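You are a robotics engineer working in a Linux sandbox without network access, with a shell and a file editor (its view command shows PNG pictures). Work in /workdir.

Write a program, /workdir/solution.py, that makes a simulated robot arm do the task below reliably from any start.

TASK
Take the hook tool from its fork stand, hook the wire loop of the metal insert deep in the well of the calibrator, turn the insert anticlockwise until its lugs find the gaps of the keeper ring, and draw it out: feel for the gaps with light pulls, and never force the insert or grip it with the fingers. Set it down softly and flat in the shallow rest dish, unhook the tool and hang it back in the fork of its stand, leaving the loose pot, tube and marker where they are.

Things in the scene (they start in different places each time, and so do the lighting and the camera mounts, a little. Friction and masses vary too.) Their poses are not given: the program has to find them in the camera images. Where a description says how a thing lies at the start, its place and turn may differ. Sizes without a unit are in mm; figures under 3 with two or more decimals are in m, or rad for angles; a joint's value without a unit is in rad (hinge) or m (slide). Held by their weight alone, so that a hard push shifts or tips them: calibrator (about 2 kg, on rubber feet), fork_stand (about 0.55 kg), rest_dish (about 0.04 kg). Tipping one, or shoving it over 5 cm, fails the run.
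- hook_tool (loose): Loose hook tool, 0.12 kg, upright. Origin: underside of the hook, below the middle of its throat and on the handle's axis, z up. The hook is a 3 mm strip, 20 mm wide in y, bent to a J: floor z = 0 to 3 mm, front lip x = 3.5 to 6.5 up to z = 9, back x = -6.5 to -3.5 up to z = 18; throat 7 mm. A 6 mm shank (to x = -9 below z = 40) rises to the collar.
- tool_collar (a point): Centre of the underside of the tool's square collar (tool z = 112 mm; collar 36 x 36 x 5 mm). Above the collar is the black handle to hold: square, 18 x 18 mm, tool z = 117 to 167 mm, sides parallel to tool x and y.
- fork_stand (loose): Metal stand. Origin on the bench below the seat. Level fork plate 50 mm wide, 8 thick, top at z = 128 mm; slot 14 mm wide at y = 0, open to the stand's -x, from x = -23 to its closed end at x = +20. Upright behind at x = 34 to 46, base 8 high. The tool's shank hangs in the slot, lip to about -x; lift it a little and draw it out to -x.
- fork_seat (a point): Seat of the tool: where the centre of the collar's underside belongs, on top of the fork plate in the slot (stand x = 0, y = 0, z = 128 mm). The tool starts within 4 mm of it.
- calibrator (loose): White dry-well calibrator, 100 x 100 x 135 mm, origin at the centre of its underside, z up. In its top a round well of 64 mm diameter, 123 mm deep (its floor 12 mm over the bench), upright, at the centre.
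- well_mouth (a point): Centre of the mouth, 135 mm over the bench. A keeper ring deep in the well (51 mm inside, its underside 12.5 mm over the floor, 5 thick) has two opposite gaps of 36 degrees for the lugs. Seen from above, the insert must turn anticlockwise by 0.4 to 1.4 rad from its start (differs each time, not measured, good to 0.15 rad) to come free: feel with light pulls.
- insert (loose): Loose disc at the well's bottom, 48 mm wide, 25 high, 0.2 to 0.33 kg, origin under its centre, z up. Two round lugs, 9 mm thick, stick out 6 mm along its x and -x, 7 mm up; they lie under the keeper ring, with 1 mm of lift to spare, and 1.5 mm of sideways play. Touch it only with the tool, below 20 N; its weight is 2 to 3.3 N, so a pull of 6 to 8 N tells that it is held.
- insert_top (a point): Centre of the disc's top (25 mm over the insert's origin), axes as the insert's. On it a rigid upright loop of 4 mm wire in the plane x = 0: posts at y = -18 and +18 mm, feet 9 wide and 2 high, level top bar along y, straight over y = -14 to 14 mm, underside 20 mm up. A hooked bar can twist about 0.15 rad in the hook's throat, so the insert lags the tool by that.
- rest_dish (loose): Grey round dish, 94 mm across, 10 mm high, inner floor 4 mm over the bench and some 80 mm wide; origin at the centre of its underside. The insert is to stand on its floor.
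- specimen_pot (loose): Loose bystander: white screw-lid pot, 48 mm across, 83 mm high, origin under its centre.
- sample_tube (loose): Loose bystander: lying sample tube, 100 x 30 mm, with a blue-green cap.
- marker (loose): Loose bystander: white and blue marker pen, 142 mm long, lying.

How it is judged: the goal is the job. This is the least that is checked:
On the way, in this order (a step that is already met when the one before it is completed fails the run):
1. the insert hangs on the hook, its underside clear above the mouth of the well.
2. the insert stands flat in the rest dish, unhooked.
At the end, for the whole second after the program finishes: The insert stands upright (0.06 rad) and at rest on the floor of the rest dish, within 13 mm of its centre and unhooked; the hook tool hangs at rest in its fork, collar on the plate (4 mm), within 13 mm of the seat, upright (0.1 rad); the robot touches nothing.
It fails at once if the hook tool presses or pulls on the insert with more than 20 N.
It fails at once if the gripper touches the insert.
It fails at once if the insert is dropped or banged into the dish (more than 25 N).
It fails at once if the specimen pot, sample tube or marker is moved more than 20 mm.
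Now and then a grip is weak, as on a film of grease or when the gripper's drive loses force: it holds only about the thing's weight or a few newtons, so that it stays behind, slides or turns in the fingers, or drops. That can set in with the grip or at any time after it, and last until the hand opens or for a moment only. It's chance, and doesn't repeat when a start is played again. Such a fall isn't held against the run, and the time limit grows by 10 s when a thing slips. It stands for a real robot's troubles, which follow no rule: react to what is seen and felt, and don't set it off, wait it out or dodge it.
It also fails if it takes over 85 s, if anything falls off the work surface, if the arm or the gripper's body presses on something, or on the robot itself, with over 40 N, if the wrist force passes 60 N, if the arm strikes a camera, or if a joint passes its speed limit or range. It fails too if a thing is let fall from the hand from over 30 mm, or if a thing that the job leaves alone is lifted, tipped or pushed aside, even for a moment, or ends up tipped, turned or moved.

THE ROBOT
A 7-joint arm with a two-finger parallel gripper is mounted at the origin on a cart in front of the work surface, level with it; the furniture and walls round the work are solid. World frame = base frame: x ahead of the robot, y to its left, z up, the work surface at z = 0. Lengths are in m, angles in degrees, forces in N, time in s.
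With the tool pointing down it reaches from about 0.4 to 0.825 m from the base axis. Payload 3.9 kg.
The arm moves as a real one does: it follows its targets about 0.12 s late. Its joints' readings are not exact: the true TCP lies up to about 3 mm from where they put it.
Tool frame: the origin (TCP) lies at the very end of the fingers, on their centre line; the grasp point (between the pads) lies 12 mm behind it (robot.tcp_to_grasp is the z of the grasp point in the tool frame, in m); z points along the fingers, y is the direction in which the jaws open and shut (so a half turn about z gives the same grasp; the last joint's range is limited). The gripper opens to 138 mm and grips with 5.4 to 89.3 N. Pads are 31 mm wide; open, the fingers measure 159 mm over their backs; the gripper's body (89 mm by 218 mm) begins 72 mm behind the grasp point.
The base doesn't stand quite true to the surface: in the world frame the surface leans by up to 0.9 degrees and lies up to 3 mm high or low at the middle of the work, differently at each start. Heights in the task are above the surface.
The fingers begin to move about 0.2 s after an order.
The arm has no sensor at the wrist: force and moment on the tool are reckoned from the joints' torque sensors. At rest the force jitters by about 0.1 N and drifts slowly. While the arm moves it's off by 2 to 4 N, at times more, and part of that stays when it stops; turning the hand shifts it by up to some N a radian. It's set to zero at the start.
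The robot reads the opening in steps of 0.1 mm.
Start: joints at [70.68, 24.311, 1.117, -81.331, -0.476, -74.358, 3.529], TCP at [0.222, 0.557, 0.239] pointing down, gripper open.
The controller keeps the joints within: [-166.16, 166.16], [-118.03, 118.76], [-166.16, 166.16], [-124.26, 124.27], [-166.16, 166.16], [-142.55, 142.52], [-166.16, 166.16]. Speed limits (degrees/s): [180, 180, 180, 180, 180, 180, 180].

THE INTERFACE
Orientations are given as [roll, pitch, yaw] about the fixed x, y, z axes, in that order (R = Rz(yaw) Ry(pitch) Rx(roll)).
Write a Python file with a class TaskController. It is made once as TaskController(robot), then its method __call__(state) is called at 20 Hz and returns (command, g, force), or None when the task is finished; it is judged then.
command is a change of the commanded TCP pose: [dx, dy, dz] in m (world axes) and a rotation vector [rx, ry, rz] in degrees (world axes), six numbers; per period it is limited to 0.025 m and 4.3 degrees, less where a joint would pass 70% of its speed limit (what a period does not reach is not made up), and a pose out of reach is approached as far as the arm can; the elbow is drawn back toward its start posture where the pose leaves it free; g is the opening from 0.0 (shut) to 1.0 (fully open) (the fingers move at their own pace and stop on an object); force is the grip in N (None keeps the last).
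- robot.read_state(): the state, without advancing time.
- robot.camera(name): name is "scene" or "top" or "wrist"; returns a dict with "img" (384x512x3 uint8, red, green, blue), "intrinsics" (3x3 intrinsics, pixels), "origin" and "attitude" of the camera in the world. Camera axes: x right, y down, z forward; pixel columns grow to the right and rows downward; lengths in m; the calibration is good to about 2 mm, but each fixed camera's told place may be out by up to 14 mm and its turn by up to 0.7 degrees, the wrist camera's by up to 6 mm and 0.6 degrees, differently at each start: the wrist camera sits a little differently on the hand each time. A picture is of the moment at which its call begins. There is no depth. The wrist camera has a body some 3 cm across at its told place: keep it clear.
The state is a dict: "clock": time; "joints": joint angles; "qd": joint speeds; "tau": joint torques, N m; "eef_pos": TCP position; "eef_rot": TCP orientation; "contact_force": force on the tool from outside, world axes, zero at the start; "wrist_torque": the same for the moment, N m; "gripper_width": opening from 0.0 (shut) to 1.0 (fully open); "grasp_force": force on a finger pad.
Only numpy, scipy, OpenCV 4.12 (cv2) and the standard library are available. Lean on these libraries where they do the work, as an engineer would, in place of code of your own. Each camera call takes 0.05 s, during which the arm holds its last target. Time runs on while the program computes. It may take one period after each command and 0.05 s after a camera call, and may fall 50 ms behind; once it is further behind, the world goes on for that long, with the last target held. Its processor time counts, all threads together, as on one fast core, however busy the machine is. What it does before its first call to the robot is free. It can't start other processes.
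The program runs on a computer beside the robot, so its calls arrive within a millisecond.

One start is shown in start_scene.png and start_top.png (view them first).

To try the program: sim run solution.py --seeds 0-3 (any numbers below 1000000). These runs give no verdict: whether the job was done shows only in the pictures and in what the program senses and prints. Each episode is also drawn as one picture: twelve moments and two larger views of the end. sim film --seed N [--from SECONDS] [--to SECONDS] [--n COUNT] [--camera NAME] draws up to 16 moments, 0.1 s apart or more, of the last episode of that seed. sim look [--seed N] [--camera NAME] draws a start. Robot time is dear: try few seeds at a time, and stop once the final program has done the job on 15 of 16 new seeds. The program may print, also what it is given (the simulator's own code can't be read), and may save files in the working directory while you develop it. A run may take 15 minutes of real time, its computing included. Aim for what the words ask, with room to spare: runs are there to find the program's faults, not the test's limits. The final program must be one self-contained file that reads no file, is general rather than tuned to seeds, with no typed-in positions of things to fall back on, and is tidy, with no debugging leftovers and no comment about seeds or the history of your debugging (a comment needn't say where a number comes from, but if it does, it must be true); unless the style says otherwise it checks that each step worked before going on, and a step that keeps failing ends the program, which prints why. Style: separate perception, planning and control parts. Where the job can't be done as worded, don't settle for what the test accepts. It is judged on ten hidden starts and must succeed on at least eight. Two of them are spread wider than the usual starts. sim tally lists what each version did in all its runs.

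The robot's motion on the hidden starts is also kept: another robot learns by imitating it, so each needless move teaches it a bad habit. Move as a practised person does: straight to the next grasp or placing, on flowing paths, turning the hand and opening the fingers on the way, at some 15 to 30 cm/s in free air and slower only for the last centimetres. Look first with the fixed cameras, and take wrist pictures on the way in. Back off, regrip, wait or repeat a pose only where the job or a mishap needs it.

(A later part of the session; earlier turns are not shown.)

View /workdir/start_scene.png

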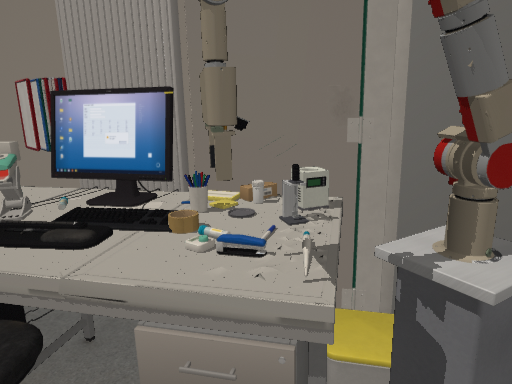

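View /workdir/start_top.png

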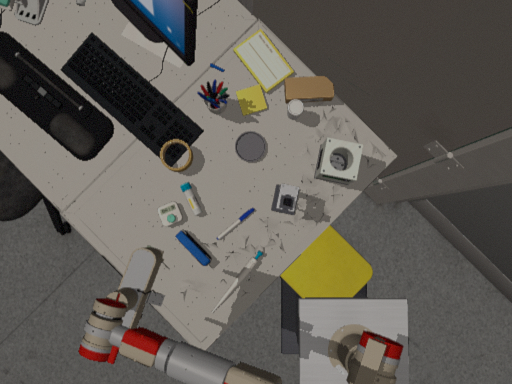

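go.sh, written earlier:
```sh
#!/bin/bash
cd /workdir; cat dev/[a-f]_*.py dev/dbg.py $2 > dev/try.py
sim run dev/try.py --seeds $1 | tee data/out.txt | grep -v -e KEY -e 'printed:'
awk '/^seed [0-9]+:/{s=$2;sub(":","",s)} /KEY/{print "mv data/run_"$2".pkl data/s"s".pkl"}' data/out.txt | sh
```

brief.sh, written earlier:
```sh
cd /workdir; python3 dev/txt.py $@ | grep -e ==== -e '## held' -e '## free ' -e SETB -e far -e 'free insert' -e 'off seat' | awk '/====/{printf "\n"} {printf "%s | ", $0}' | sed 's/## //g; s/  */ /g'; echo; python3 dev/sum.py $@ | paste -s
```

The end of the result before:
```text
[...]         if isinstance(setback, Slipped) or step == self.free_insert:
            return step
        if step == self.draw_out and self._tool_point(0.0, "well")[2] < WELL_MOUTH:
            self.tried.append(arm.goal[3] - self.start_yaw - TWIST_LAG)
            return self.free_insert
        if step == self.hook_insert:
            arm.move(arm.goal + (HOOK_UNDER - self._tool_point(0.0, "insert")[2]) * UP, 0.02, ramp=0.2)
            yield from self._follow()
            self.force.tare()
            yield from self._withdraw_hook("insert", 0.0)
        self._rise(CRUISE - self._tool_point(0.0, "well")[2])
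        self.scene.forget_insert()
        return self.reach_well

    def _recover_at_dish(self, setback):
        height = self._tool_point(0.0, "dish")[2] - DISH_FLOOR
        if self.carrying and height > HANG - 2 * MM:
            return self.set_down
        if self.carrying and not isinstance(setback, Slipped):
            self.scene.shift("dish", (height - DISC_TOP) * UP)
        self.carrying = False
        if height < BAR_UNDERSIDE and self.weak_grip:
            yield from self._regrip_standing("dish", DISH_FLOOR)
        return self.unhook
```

```bash
cd /workdir/dev; wc -l [a-f]_*.py; cat a_head.py; cat f_job.py
```

```bash
cd /workdir/dev; cat c_scene.py
```

```bash
cd /workdir/dev; cat d_plan.py e_ctrl.py; cat go.sh ed.py iA.txt iB.txt iC.txt dbg.py brief.sh
```

```bash
cd /workdir/dev; cat b_perc.py
```

```text
   64 a_head.py
  246 b_perc.py
  363 c_scene.py
   98 d_plan.py
  145 e_ctrl.py
  534 f_job.py
 1450 total
"""Draw the insert out of a dry-well calibrator with the hook tool and set it in the rest dish.

Parts: perception (pictures to poses), planning (poses to hand goals), control (hand goals to
commands) and the job, which strings them together and checks each step.
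Units are m, rad, s and N. A pose is [x, y, z, yaw]; the hand always points straight down.
"""
from collections import Counter, deque

import cv2
import numpy as np
from scipy.signal.windows import tukey
from scipy.spatial.transform import Rotation

cv2.setNumThreads(1)

MM = 1e-3
DEG = np.pi / 180
PERIOD = 0.05
UP = np.array([0.0, 0.0, 1.0, 0.0])
TURN = np.array([0.0, 0.0, 0.0, 1.0])

# Heights over the bench.
FORK_TOP = 128 * MM
WELL_MOUTH = 135 * MM
WELL_FLOOR = 12 * MM
DISH_FLOOR = 4 * MM
# Heights on the tool and on the insert.
HOOK_FLOOR = 3 * MM
COLLAR = 112 * MM
GRIP_POINT = 135 * MM
DISC_TOP = 25 * MM
BAR_UNDERSIDE = 45 * MM
HANG = BAR_UNDERSIDE - HOOK_FLOOR  # from the hook's underside down to that of a hanging insert
ON_RING = 15 * MM  # how much higher the insert sits with its lugs on top of the keeper ring

HANDLE_WIDTH = 18 * MM
FULL_OPENING = 138 * MM


class StepFailed(Exception):
    """A step cannot be completed; the message says why."""


def wrap(angle, period=2 * np.pi):
    return (angle + period / 2) % period - period / 2


def rot_z(angle):
    c, s = np.cos(angle), np.sin(angle)
    return np.array([[c, -s, 0.0], [s, c, 0.0], [0.0, 0.0, 1.0]])


def rot_vec(vector):
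    return cv2.Rodrigues(np.asarray(vector, float))[0]


def hand_axes(yaw):
    return rot_z(yaw) @ np.diag([1.0, -1.0, -1.0])


def rot_rpy(degrees):
    return Rotation.from_euler("xyz", degrees, degrees=True).as_matrix()


# ======================================================================================
# The job
# ======================================================================================
GRIP_FORCE = 45.0
APPROACH_OPENING = 60 * MM
REGRIP_OPENING = 26 * MM  # the standing tool cannot topple between the jaws
SLACK = 2.2 * MM  # the hook is lowered by this much from a pull, to turn the insert unloaded
SLIP_DOUBT = 4 * MM  # in the tool's height after a slip
LIGHT_PULL = 6.0
TOUCH = 4.0
OBSTRUCTION = 10.0
TRIES = 4


class Setback(Exception):
    """A step has gone wrong in a way that another try may mend."""


class Slipped(Setback):
    """The tool has moved in the fingers."""


class Weakened(Slipped):
    """The fingers have lost their force."""


class TaskController:
    """Runs the steps. Each is a generator that yields once per period and returns the next step."""

    def __init__(self, robot):
        self.robot = robot
        self.arm, self.force = Arm(), ForceSense()
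        self.state = self.scene = self.plan = None
        self.opening = FULL_OPENING
        self.holding = self.carrying = self.delivered = self.seen_in_dish = False
        self.fresh_grip = False  # not yet seen by the camera
        self.weak_grip = False  # known, and being dealt with
        self.stand_at_grasp = None
        self.insert_start = None  # the insert's yaw as first found ...
        self.start_yaw = 0.0  # ... and the hand's yaw that goes with it
        self.tried = []  # the insert's turns at which it has been pulled
        self.ring_stop = HANG + 1 * MM  # hook height over the insert's seat at which the ring holds it
        self.slack_force = 0.0  # force reading while the empty hook rises
        self.job = self._run()

    def __call__(self, state):
        self.state = state
        self.arm.sense(state)
        self.force.sense(state)
        try:
            next(self.job)
        except StopIteration:
            return None
        except StepFailed as failure:
            print(f"Stopped: {failure}.")
            return None
        return self.arm.command(self.robot.read_state()["clock"]), self.opening / FULL_OPENING, GRIP_FORCE

    def _run(self):
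        top = self._picture("top")
        self.scene = Scene(*survey(top))
        self.plan = Planner(self.scene, bench_edges(top))
        if not self.scene.see_pads(self._picture("wrist")):
            raise StepFailed("the wrist camera does not show the finger pads")
        step, setback, failures = self.take_tool, None, Counter()
        while step:
            try:
                if setback:
                    step, setback = (yield from self._recover(step, setback)), None
                MARK(step.__name__)  #DEV
                step = yield from step()
            except Setback as mishap:
                setback = mishap
                print(f"{step.__name__}: {setback}")
                MARK("SETBACK", setback)  #DEV
                failures[step] += 1
                if failures[step] >= TRIES:
                    raise StepFailed(f"{step.__name__} keeps failing: {setback}") from None
        if not self.seen_in_dish:
            raise StepFailed("the tool is back in its fork, but the insert was not seen in the dish")
        print("Done: the insert stands in the dish and the tool hangs in its fork.")

    # ---- Waiting and looking -----------------------------------------------------------

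    @property
    def _width(self):
        return self.state["gripper_width"] * FULL_OPENING

    @property
    def _firm(self):
        return self.state["grasp_force"] > 0.85 * GRIP_FORCE and abs(self._width - HANDLE_WIDTH) < 3 * MM

    def _tool_point(self, height, name):
        """Where the point at this height on the tool's axis is going, from a thing's origin."""
        goal = self.arm.goal
        return goal[:3] + self.scene.tool_offset(height, goal[3]) - self.scene[name][:3]

    def _tick(self, guarded=False):
        """Let a period pass, watching the grip and, if guarded, the force."""
        yield
        if self.holding and self._width < HANDLE_WIDTH - 4 * MM:
            self.holding = False
            raise Slipped("the tool has left the fingers")
        if self.holding and not self.weak_grip and not self._firm:
            raise Weakened("the grip has lost its force")
        if guarded and max(abs(self.force.push), self.force.knock) > OBSTRUCTION:
            self.arm.recoil()
            raise Setback("the tool has run into something")

    def _follow(self, time_left=0.0, guarded=False):
        """Follow the planned moves until only this much time is left of them."""
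        while self.arm.time_left > time_left + PERIOD / 2:
            yield from self._tick(guarded)

    def _follow_into_view(self, name, height, time_left):
        """Follow the moves likewise, and further if the wrist camera does not yet see the thing."""
        yield from self._follow(time_left)
        yield from self._wait_for(lambda: self.scene.in_view(name, height, self.arm.measured), self.arm.time_left)

    def _wait_for(self, condition, timeout, guarded=False):
        for _ in range(round(timeout / PERIOD)):
            if condition():
                break
            yield from self._tick(guarded)
        return condition()

    def _steady(self, tolerance, guarded=False):
        """Go on as soon as the arm no longer sways off its path."""
        yield from self._wait_for(lambda: np.linalg.norm(self.arm.error[:3]) < tolerance, 1.0, guarded)

    def _feel(self, goal, speed, felt):
        """Creep to the goal, or until the force tells of a contact. True on contact."""
        self.arm.move(goal, speed, ramp=0.1, blend=0.15)
        yield from self._wait_for(lambda: felt() or self.arm.time_left < 1.5 * PERIOD, 15.0)
        if felt():
            self.arm.recoil()
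        return felt()

    def _picture(self, name):
        state = self.robot.read_state()
        return Picture(self.robot.camera(name), state, hand_twist(state))

    def _look(self):
        """A wrist picture, which also serves to check the tool's place in the fingers."""
        picture = self._picture("wrist")
        self.scene.admit(picture)
        if self.holding:
            fresh, self.fresh_grip = self.fresh_grip, False
            if self.scene.see_grip(picture, fresh) and not self.weak_grip:
                raise Slipped("the tool has moved in the fingers")
        self.scene.mask_hand(picture, self.holding, self.carrying)
        return picture

    def _look_into_well(self):
        picture = self._look()
        if self.scene.see_calibrator(picture):
            self.scene.see_insert(picture)
            self.scene.see_ring(picture)
        return picture

    # ---- Small actions -----------------------------------------------------------------

    def _travel(self, goal):
        self.arm.move(goal, 0.28, ramp=0.55, blend=0.35)

    def _close_on_tool(self, tool_origin):
        self.opening = 0.0
        yield from self._wait_for(lambda: self._firm, 0.9)
        if abs(self._width - HANDLE_WIDTH) > 3 * MM:
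            raise Setback("the fingers have missed the handle")
        self.scene.take_hold(self.arm.measured, tool_origin)
        self.holding, self.fresh_grip, self.weak_grip = True, True, False

    def _let_go(self, opening):
        self.holding, self.opening = False, opening
        if not (yield from self._wait_for(lambda: self._width > HANDLE_WIDTH + 6 * MM, 2.0)):
            raise StepFailed("the fingers do not open")

    def _pull(self, goal, speed=3 * MM):
        """Lift the hook slowly to the goal. True if the insert is held, and so stops it."""
        held = yield from self._feel(goal, speed, lambda: self.force.push < -LIGHT_PULL)
        MARK("held" if held else "free", np.round(self.force.push, 1), (self.arm.measured - self.plan.hook_at("insert", self.ring_stop, goal[3]))[:3] / MM)  #DEV
        return held

    def _withdraw_hook(self, name, floor):
        """From under the bar of the insert, which stands at floor over a thing's origin: aside and up."""
        yaw = self.arm.goal[3]
        if self._tool_point(0.0, name)[2] < floor + BAR_UNDERSIDE:
            self.arm.move(self.plan.hook_at(name, floor + HOOK_UNDER, yaw, HOOK_ASIDE), 0.04, ramp=0.25, blend=0.1)
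            yield from self._follow(0.1, guarded=True)
        self.arm.move(self.plan.hook_at(name, CRUISE, yaw, HOOK_ASIDE), 0.22, ramp=0.45, blend=0.1)

    # ---- Steps -------------------------------------------------------------------------

    def take_tool(self):
        arm, scene, plan = self.arm, self.scene, self.plan
        yaw = plan.grasp_yaw()
        self.opening = APPROACH_OPENING
        hover = (arm.goal - plan.grasp(yaw))[2] * UP
        self._travel(plan.grasp(yaw) + hover)
        for time_left in (0.9, 0.45, 0.0):
            yield from self._follow_into_view("stand", FORK_TOP, time_left)
            picture = self._look()
            if scene.see_tool_in_fork(picture):
                arm.steer(np.r_[plan.grasp(yaw)[:2], arm.goal[2], plan.grasp(yaw)[3]])
                yield
                scene.see_dish(picture)
                yield
                if scene.see_calibrator(picture):
                    scene.see_ring(picture)
                if arm.time_left < 0.6:
                    break
        if not scene.fits["tool"]:
            raise Setback("the wrist camera does not show the tool in the fork")
        arm.move(plan.grasp(yaw), 0.15, blend=0.4)
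        yield from self._follow(0.6)
        scene.see_tool_in_fork(self._look())
        arm.steer(plan.grasp(yaw))
        return self.grip_tool

    def grip_tool(self):
        arm, scene, plan = self.arm, self.scene, self.plan
        yaw = arm.goal[3]
        self.force.tare()
        yield from self._follow(guarded=True)
        yield from self._steady(2 * MM)
        scene.see_tool_in_fork(self._look())
        if np.linalg.norm((plan.grasp(yaw) - arm.goal)[:3]) > 3 * MM:
            arm.steer(plan.grasp(yaw))
            yield from self._follow()
        yield from self._close_on_tool(scene["tool"][:3])
        plan.note_grasp(yaw)
        self.stand_at_grasp = scene["stand"]
        self.force.tare()
        arm.move(plan.collar_at(0, 8 * MM, yaw), 0.05, ramp=0.22)
        yield from self._follow(guarded=True)
        self._look()
        return self.leave_fork

    def leave_fork(self):
        yaw = self.arm.goal[3]
        self.arm.move(self.plan.collar_at(FORK_FRONT, 30 * MM, yaw), 0.14, ramp=0.3)
        yield from self._follow(0.4, guarded=True)
        self.arm.move(self.plan.collar_at(FORK_FRONT, CRUISE + COLLAR - FORK_TOP, yaw), 0.25, ramp=0.35, blend=0.4)
        yield from self._follow(0.35, guarded=True)
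        return self.reach_well

    def _beside_bar(self, height, yaw):
        yaw += wrap(self.scene["insert"][3] + np.pi / 2 - yaw, np.pi)
        return self.plan.hook_at("insert", height, yaw, HOOK_ASIDE)

    def reach_well(self):
        yaw = self.plan.hooking_yaw(self.arm.goal[3])
        self._travel(self._beside_bar(CRUISE - WELL_FLOOR, yaw))
        for time_left in (0.7, 0.3, 0.0):
            yield from self._follow_into_view("well", WELL_MOUTH, time_left)
            picture = self._look_into_well()
            if self.scene.fits["insert"] and self.arm.time_left < 0.5:
                break
            self.arm.steer(self._beside_bar(CRUISE - WELL_FLOOR, yaw))
            yield from self._tick()
            self.scene.see_dish(picture)
        if not self.scene.fits["insert"]:
            raise Setback("the wrist camera does not show the insert in the well")
        if self.insert_start is None:
            self.insert_start = self.scene["insert"][3]
        turned = wrap(self.scene["insert"][3] - self.insert_start - GAP_TURNS.mean(), np.pi) + GAP_TURNS.mean()
        self.start_yaw = self._beside_bar(0.0, yaw)[3] - turned
        return self.enter_well

    def enter_well(self):
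        arm, yaw = self.arm, self.arm.goal[3]
        over_bar = BAR_UNDERSIDE + 8 * MM
        if self._tool_point(0.0, "insert")[2] > over_bar:
            arm.move(self._beside_bar(over_bar, yaw), 0.14, blend=0.3)
            yield from self._follow(0.55)
            self._look_into_well()
            arm.steer(self._beside_bar(over_bar, yaw))
        self.force.tare()
        arm.move(self._beside_bar(HOOK_UNDER, yaw), 0.04, ramp=0.3, blend=0.4)
        yield from self._follow(0.15, guarded=True)
        self._look_into_well()
        return self.hook_insert

    def hook_insert(self):
        """Slide the hook under the bar and lift it until the keeper ring is felt."""
        arm, plan, yaw = self.arm, self.plan, self.arm.goal[3]
        unturned = yaw - self.start_yaw < GAP_TURNS[0] / 2
        name, floor = ("insert", 0.0) if self.scene.fits["insert"] else ("well", WELL_FLOOR)
        yield from self._steady(2.5 * MM, guarded=True)
        arm.move(plan.hook_at(name, floor + HOOK_UNDER, yaw), 0.03, ramp=0.3, blend=0.15)
        yield from self._follow(0.1, guarded=True)
        yield from self._steady(1.2 * MM, guarded=True)
        arm.move(plan.hook_at(name, floor + self.ring_stop - 6 * MM, yaw), 0.015, ramp=0.2, blend=0.1)
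        yield from self._follow(0.1, guarded=True)
        self.force.tare()
        held = yield from self._pull(plan.hook_at(name, floor + self.ring_stop - 3 * MM, yaw), 5 * MM)
        if not held:
            self.force.tare(limit=2.0)
            held = unturned and (yield from self._pull(plan.hook_at(name, floor + self.ring_stop + 5 * MM, yaw)))
        if unturned or held:
            surplus = (arm.measured - plan.hook_at(name, floor + self.ring_stop, yaw))[2]
            self._look()
            if not held:
                raise Setback("the hook has missed the loop")
            if surplus < -4 * MM:
                raise Setback("the hook's lip has caught under the bar")
            self.ring_stop += surplus
        self.slack_force = self.force.zero
        return self.free_insert

    def free_insert(self):
        """Turn the insert on a slack hook and try it with a light pull, until it comes."""
        arm, plan = self.arm, self.plan

        def over_stop(height, yaw):
            return plan.hook_at("well", WELL_FLOOR + self.ring_stop + height, yaw)

        def turn_to(turn):
            onward = turn + TWIST_LAG > arm.goal[3] - self.start_yaw
            yaw = self.start_yaw + turn + (TWIST_LAG if onward else -TWIST_LAG)
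            arm.move(over_stop(-SLACK, yaw), 0.02, blend=0.25, turn_rate=45 * DEG)

        self.scene.forget_insert()
        while True:
            arm.move(over_stop(-SLACK, arm.goal[3]), 0.02, ramp=0.15, blend=0.05)
            turn = plan.next_turn(self.insert_start, self.tried)
            turn_to(turn)
            yield from self._follow(0.3, guarded=True)
            self.scene.see_ring(self._look())
            better = plan.next_turn(self.insert_start, self.tried)
            if better > turn + 0.06:
                turn = better
                turn_to(turn)
            yield from self._follow(guarded=True)
            self.force.tare()
            self.force.zero = min(self.force.zero, self.slack_force + 0.5)
            held = yield from self._pull(over_stop(2.5 * MM, arm.goal[3]))
            self._look()
            if not held:
                return self.draw_out
            self.tried.append(turn)

    def draw_out(self):
        arm, plan, yaw = self.arm, self.plan, self.arm.goal[3]
        past_ring = WELL_FLOOR + HANG + 20 * MM
        if self._tool_point(0.0, "well")[2] < past_ring:
            arm.move(plan.hook_at("well", past_ring, yaw), 0.02, ramp=0.3)
        arm.move(plan.hook_at("well", CRUISE + HANG, yaw), 0.15, blend=0.3)
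        yield from self._follow(0.4, guarded=True)
        self.carrying = self._insert_hangs(self._look()) or self.force.mean_push < -2.0
        LOG("weight", self.force.mean_push)  #DEV
        if not self.carrying:
            raise Setback("the insert does not hang on the hook")
        return self.set_down

    def _insert_hangs(self, picture):
        yaw = self.arm.measured[3]
        hanging = np.r_[picture.hand[0] + self.scene.tool_offset(0.0, yaw), yaw + np.pi / 2] - HANG * UP
        return find_free_insert(picture, hanging, 5 * MM) is not None

    def set_down(self):
        arm, scene, plan, yaw = self.arm, self.scene, self.plan, self.arm.goal[3]
        nearly_down = DISH_FLOOR + HANG + 8 * MM
        if np.linalg.norm(self._tool_point(0.0, "dish")[:2]) > 15 * MM:
            yaw = plan.dish_yaw(yaw)
            self._travel(plan.hook_at("dish", CRUISE + HANG, yaw))
            yield from self._follow(0.35)
            scene.see_dish(self._look())
        if self._tool_point(0.0, "dish")[2] > nearly_down:
            arm.move(plan.hook_at("dish", nearly_down, yaw), 0.2, ramp=0.45, blend=0.3)
            yield from self._follow(0.45)
            scene.see_dish(self._look())
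            if "dish" not in scene.acquired:
                raise StepFailed("the wrist camera does not show the dish")
            arm.steer(plan.hook_at("dish", nearly_down, yaw))
        yield from self._follow(0.3)
        self.force.tare()
        arm.move(plan.hook_at("dish", DISH_FLOOR + HOOK_UNDER, yaw), 0.022, ramp=0.2, blend=0.3)
        yield from self._follow(0.1, guarded=True)
        self.carrying = False
        if self.weak_grip:
            raise Slipped("the grip is still in doubt")
        self._look()
        return self.unhook

    def unhook(self):
        self.force.tare()
        yield from self._withdraw_hook("dish", DISH_FLOOR)
        yield from self._follow(0.45, guarded=True)
        picture = self._look()
        standing = np.r_[self.scene["dish"][:3], self.arm.goal[3] + np.pi / 2] + DISH_FLOOR * UP
        self.seen_in_dish = find_free_insert(picture, standing, 8 * MM) is not None
        self.carrying = not self.seen_in_dish and self._insert_hangs(picture)
        if self.carrying:
            raise Setback("the insert has come up with the hook")
        self.delivered = True
        return self.return_tool

    def return_tool(self):
        arm, plan, yaw = self.arm, self.plan, self.plan.hanging_yaw()
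        self.scene.realign("stand", self.stand_at_grasp)
        self._travel(plan.collar_at(FORK_FRONT, CRUISE + COLLAR - FORK_TOP, yaw))
        arm.move(plan.collar_at(FORK_FRONT, 30 * MM, yaw), 0.2, blend=0.35)
        yield from self._follow(0.55)
        self.scene.see_fork(self._look())
        arm.steer(plan.collar_at(FORK_FRONT, 30 * MM, yaw))
        self.force.tare()
        yield from self._follow(0.3, guarded=True)
        yield from self._steady(3 * MM, guarded=True)
        return self.hang_tool

    def hang_tool(self):
        yaw, doubt = self.arm.goal[3], SLIP_DOUBT if self.weak_grip else 0.0
        self.arm.move(self.plan.collar_at(0, 4 * MM + doubt, yaw), 0.08, ramp=0.35, blend=0.3)
        yield from self._follow(0.15, guarded=True)
        yield from self._steady(2.5 * MM, guarded=True)
        self.force.tare()
        yield from self._feel(self.plan.collar_at(0, -1 * MM - doubt, yaw), 0.01, lambda: self.force.push > TOUCH)
        yield from self._let_go(APPROACH_OPENING)
        self.scene.expect_tool_in_fork()
        if not self.delivered:
            return self.regrip_in_fork
        self.arm.move(self.arm.goal + 70 * MM * UP, 0.2, ramp=0.35)
        yield from self._follow()
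        seen = self.scene.see_tool_in_fork(self._look())
        off_seat = self.scene["tool"] - self.scene["stand"] - (FORK_TOP - COLLAR) * UP
        LOG("off seat", off_seat[:3] / MM)  #DEV
        if not seen or np.linalg.norm(off_seat[:3]) > 10 * MM:
            raise StepFailed("the tool is not seen in its seat after it was let go")
        return None

    # ---- Recovery ----------------------------------------------------------------------

    def regrip_in_fork(self):
        self.opening = APPROACH_OPENING
        yield from self._wait_for(lambda: self._width > APPROACH_OPENING - 3 * MM, 1.0)
        if self.scene.see_tool_in_fork(self._look()):
            grasp = self.plan.grasp(self.arm.goal[3])
            if np.linalg.norm((grasp - self.arm.goal)[:2]) < 12 * MM:
                self.arm.steer(grasp)
                return self.grip_tool
        self._rise(self.plan.grasp(0.0)[2] + 80 * MM - self.arm.goal[2])
        return self.take_tool

    def _rise(self, height):
        if height > 5 * MM:
            self.arm.move(self.arm.goal + height * UP, 0.18)

    def _regrip_standing(self, name, *floors):
        """Stand the tool on the insert, which sits at one of these heights on a thing, and grip it anew."""
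        arm, scene, yaw = self.arm, self.scene, self.arm.goal[3]
        tops = np.array(floors) + DISC_TOP

        def lowered_to(height):
            return arm.goal + min(height - self._tool_point(0.0, name)[2], 0) * UP

        self.force.tare()
        arm.move(lowered_to(tops.max() + SLIP_DOUBT + 2 * MM), 0.06, ramp=0.3)
        yield from self._follow(0.15, guarded=True)
        self.force.tare()
        yield from self._feel(lowered_to(tops.min() - SLIP_DOUBT), 5 * MM, lambda: self.force.push > TOUCH)
        standing = arm.measured[:3] + scene.tool_offset(0.0, yaw)
        standing[:2] = (arm.measured[:3] + scene.tool_offset(GRIP_POINT, yaw) - GRIP_POINT * scene.up)[:2]
        standing[2] = min(scene[name][2] + tops, key=lambda top: abs(top - standing[2]))
        yield from self._let_go(REGRIP_OPENING)
        arm.move(np.r_[standing + GRIP_DEPTH * scene.up, yaw], 0.08, ramp=0.15)
        yield from self._follow()
        yield from self._close_on_tool(standing)
        self.force.tare()
        arm.move(arm.goal + (HOOK_UNDER - DISC_TOP) * UP, 0.02, ramp=0.2)
        yield from self._follow(guarded=True)
        self._look()

    def _recover(self, step, setback):
        """Stop, see how things stand, and return the step to go on with."""
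        was_weak, self.weak_grip = self.weak_grip, True
        self.arm.brake()
        yield from self._follow()
        if not self.holding:
            if step in (self.take_tool, self.grip_tool, self.leave_fork, self.hang_tool):
                self.scene.expect_tool_in_fork()
                return self.regrip_in_fork
            raise StepFailed("the tool has dropped where it cannot be taken up again")
        yield from self._wait_for(lambda: np.linalg.norm((self.arm.measured - self.arm.goal)[:3]) < 2 * MM, 0.3)
        held = self.scene["held"]
        self._look()
        seen_to_slip = type(setback) is Slipped or np.any(np.abs(self.scene["held"] - held)[:3] > 1.5 * MM)
        self.weak_grip = was_weak or seen_to_slip or not self._firm
        if step in (self.set_down, self.unhook):
            return (yield from self._recover_at_dish(setback))
        in_well = self._tool_point(0.0, "well")[2] < WELL_MOUTH
        if step in (self.hook_insert, self.free_insert, self.draw_out) or (step == self.enter_well and in_well):
            return (yield from self._recover_in_well(step, setback))
        collar = self._tool_point(COLLAR, "stand")
        if np.linalg.norm(collar[:2]) < FORK_FRONT + 10 * MM and collar[2] < FORK_TOP + 70 * MM:
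            self.force.tare()
            return self.hang_tool
        self._rise(CRUISE - self._tool_point(0.0, "well")[2])
        return self.return_tool if self.weak_grip or self.delivered else self.reach_well

    def _recover_in_well(self, step, setback):
        arm = self.arm
        if self.weak_grip:
            if step in (self.free_insert, self.draw_out):
                arm.move(arm.goal - np.clip(arm.goal[3] - self.start_yaw, 0, TWIST_LAG) * TURN, 0.02, ramp=0.2)
            yield from self._regrip_standing("well", WELL_FLOOR, ON_RING if step == self.draw_out else 0.0)
            if self._tool_point(0.0, "well")[2] > WELL_FLOOR + DISC_TOP + ON_RING / 2 and step == self.draw_out:
                return step
            return self.enter_well if step == self.enter_well else self.hook_insert
        if isinstance(setback, Slipped) or step == self.free_insert:
            return step
        if step == self.draw_out and self._tool_point(0.0, "well")[2] < WELL_MOUTH:
            self.tried.append(arm.goal[3] - self.start_yaw - TWIST_LAG)
            return self.free_insert
        if step == self.hook_insert:
            arm.move(arm.goal + (HOOK_UNDER - self._tool_point(0.0, "insert")[2]) * UP, 0.02, ramp=0.2)
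            yield from self._follow()
            self.force.tare()
            yield from self._withdraw_hook("insert", 0.0)
        self._rise(CRUISE - self._tool_point(0.0, "well")[2])
        self.scene.forget_insert()
        return self.reach_well

    def _recover_at_dish(self, setback):
        height = self._tool_point(0.0, "dish")[2] - DISH_FLOOR
        if self.carrying and height > HANG - 2 * MM:
            return self.set_down
        if self.carrying and not isinstance(setback, Slipped):
            self.scene.shift("dish", (height - DISC_TOP) * UP)
        self.carrying = False
        if height < BAR_UNDERSIDE and self.weak_grip:
            yield from self._regrip_standing("dish", DISH_FLOOR)
        return self.unhook
```

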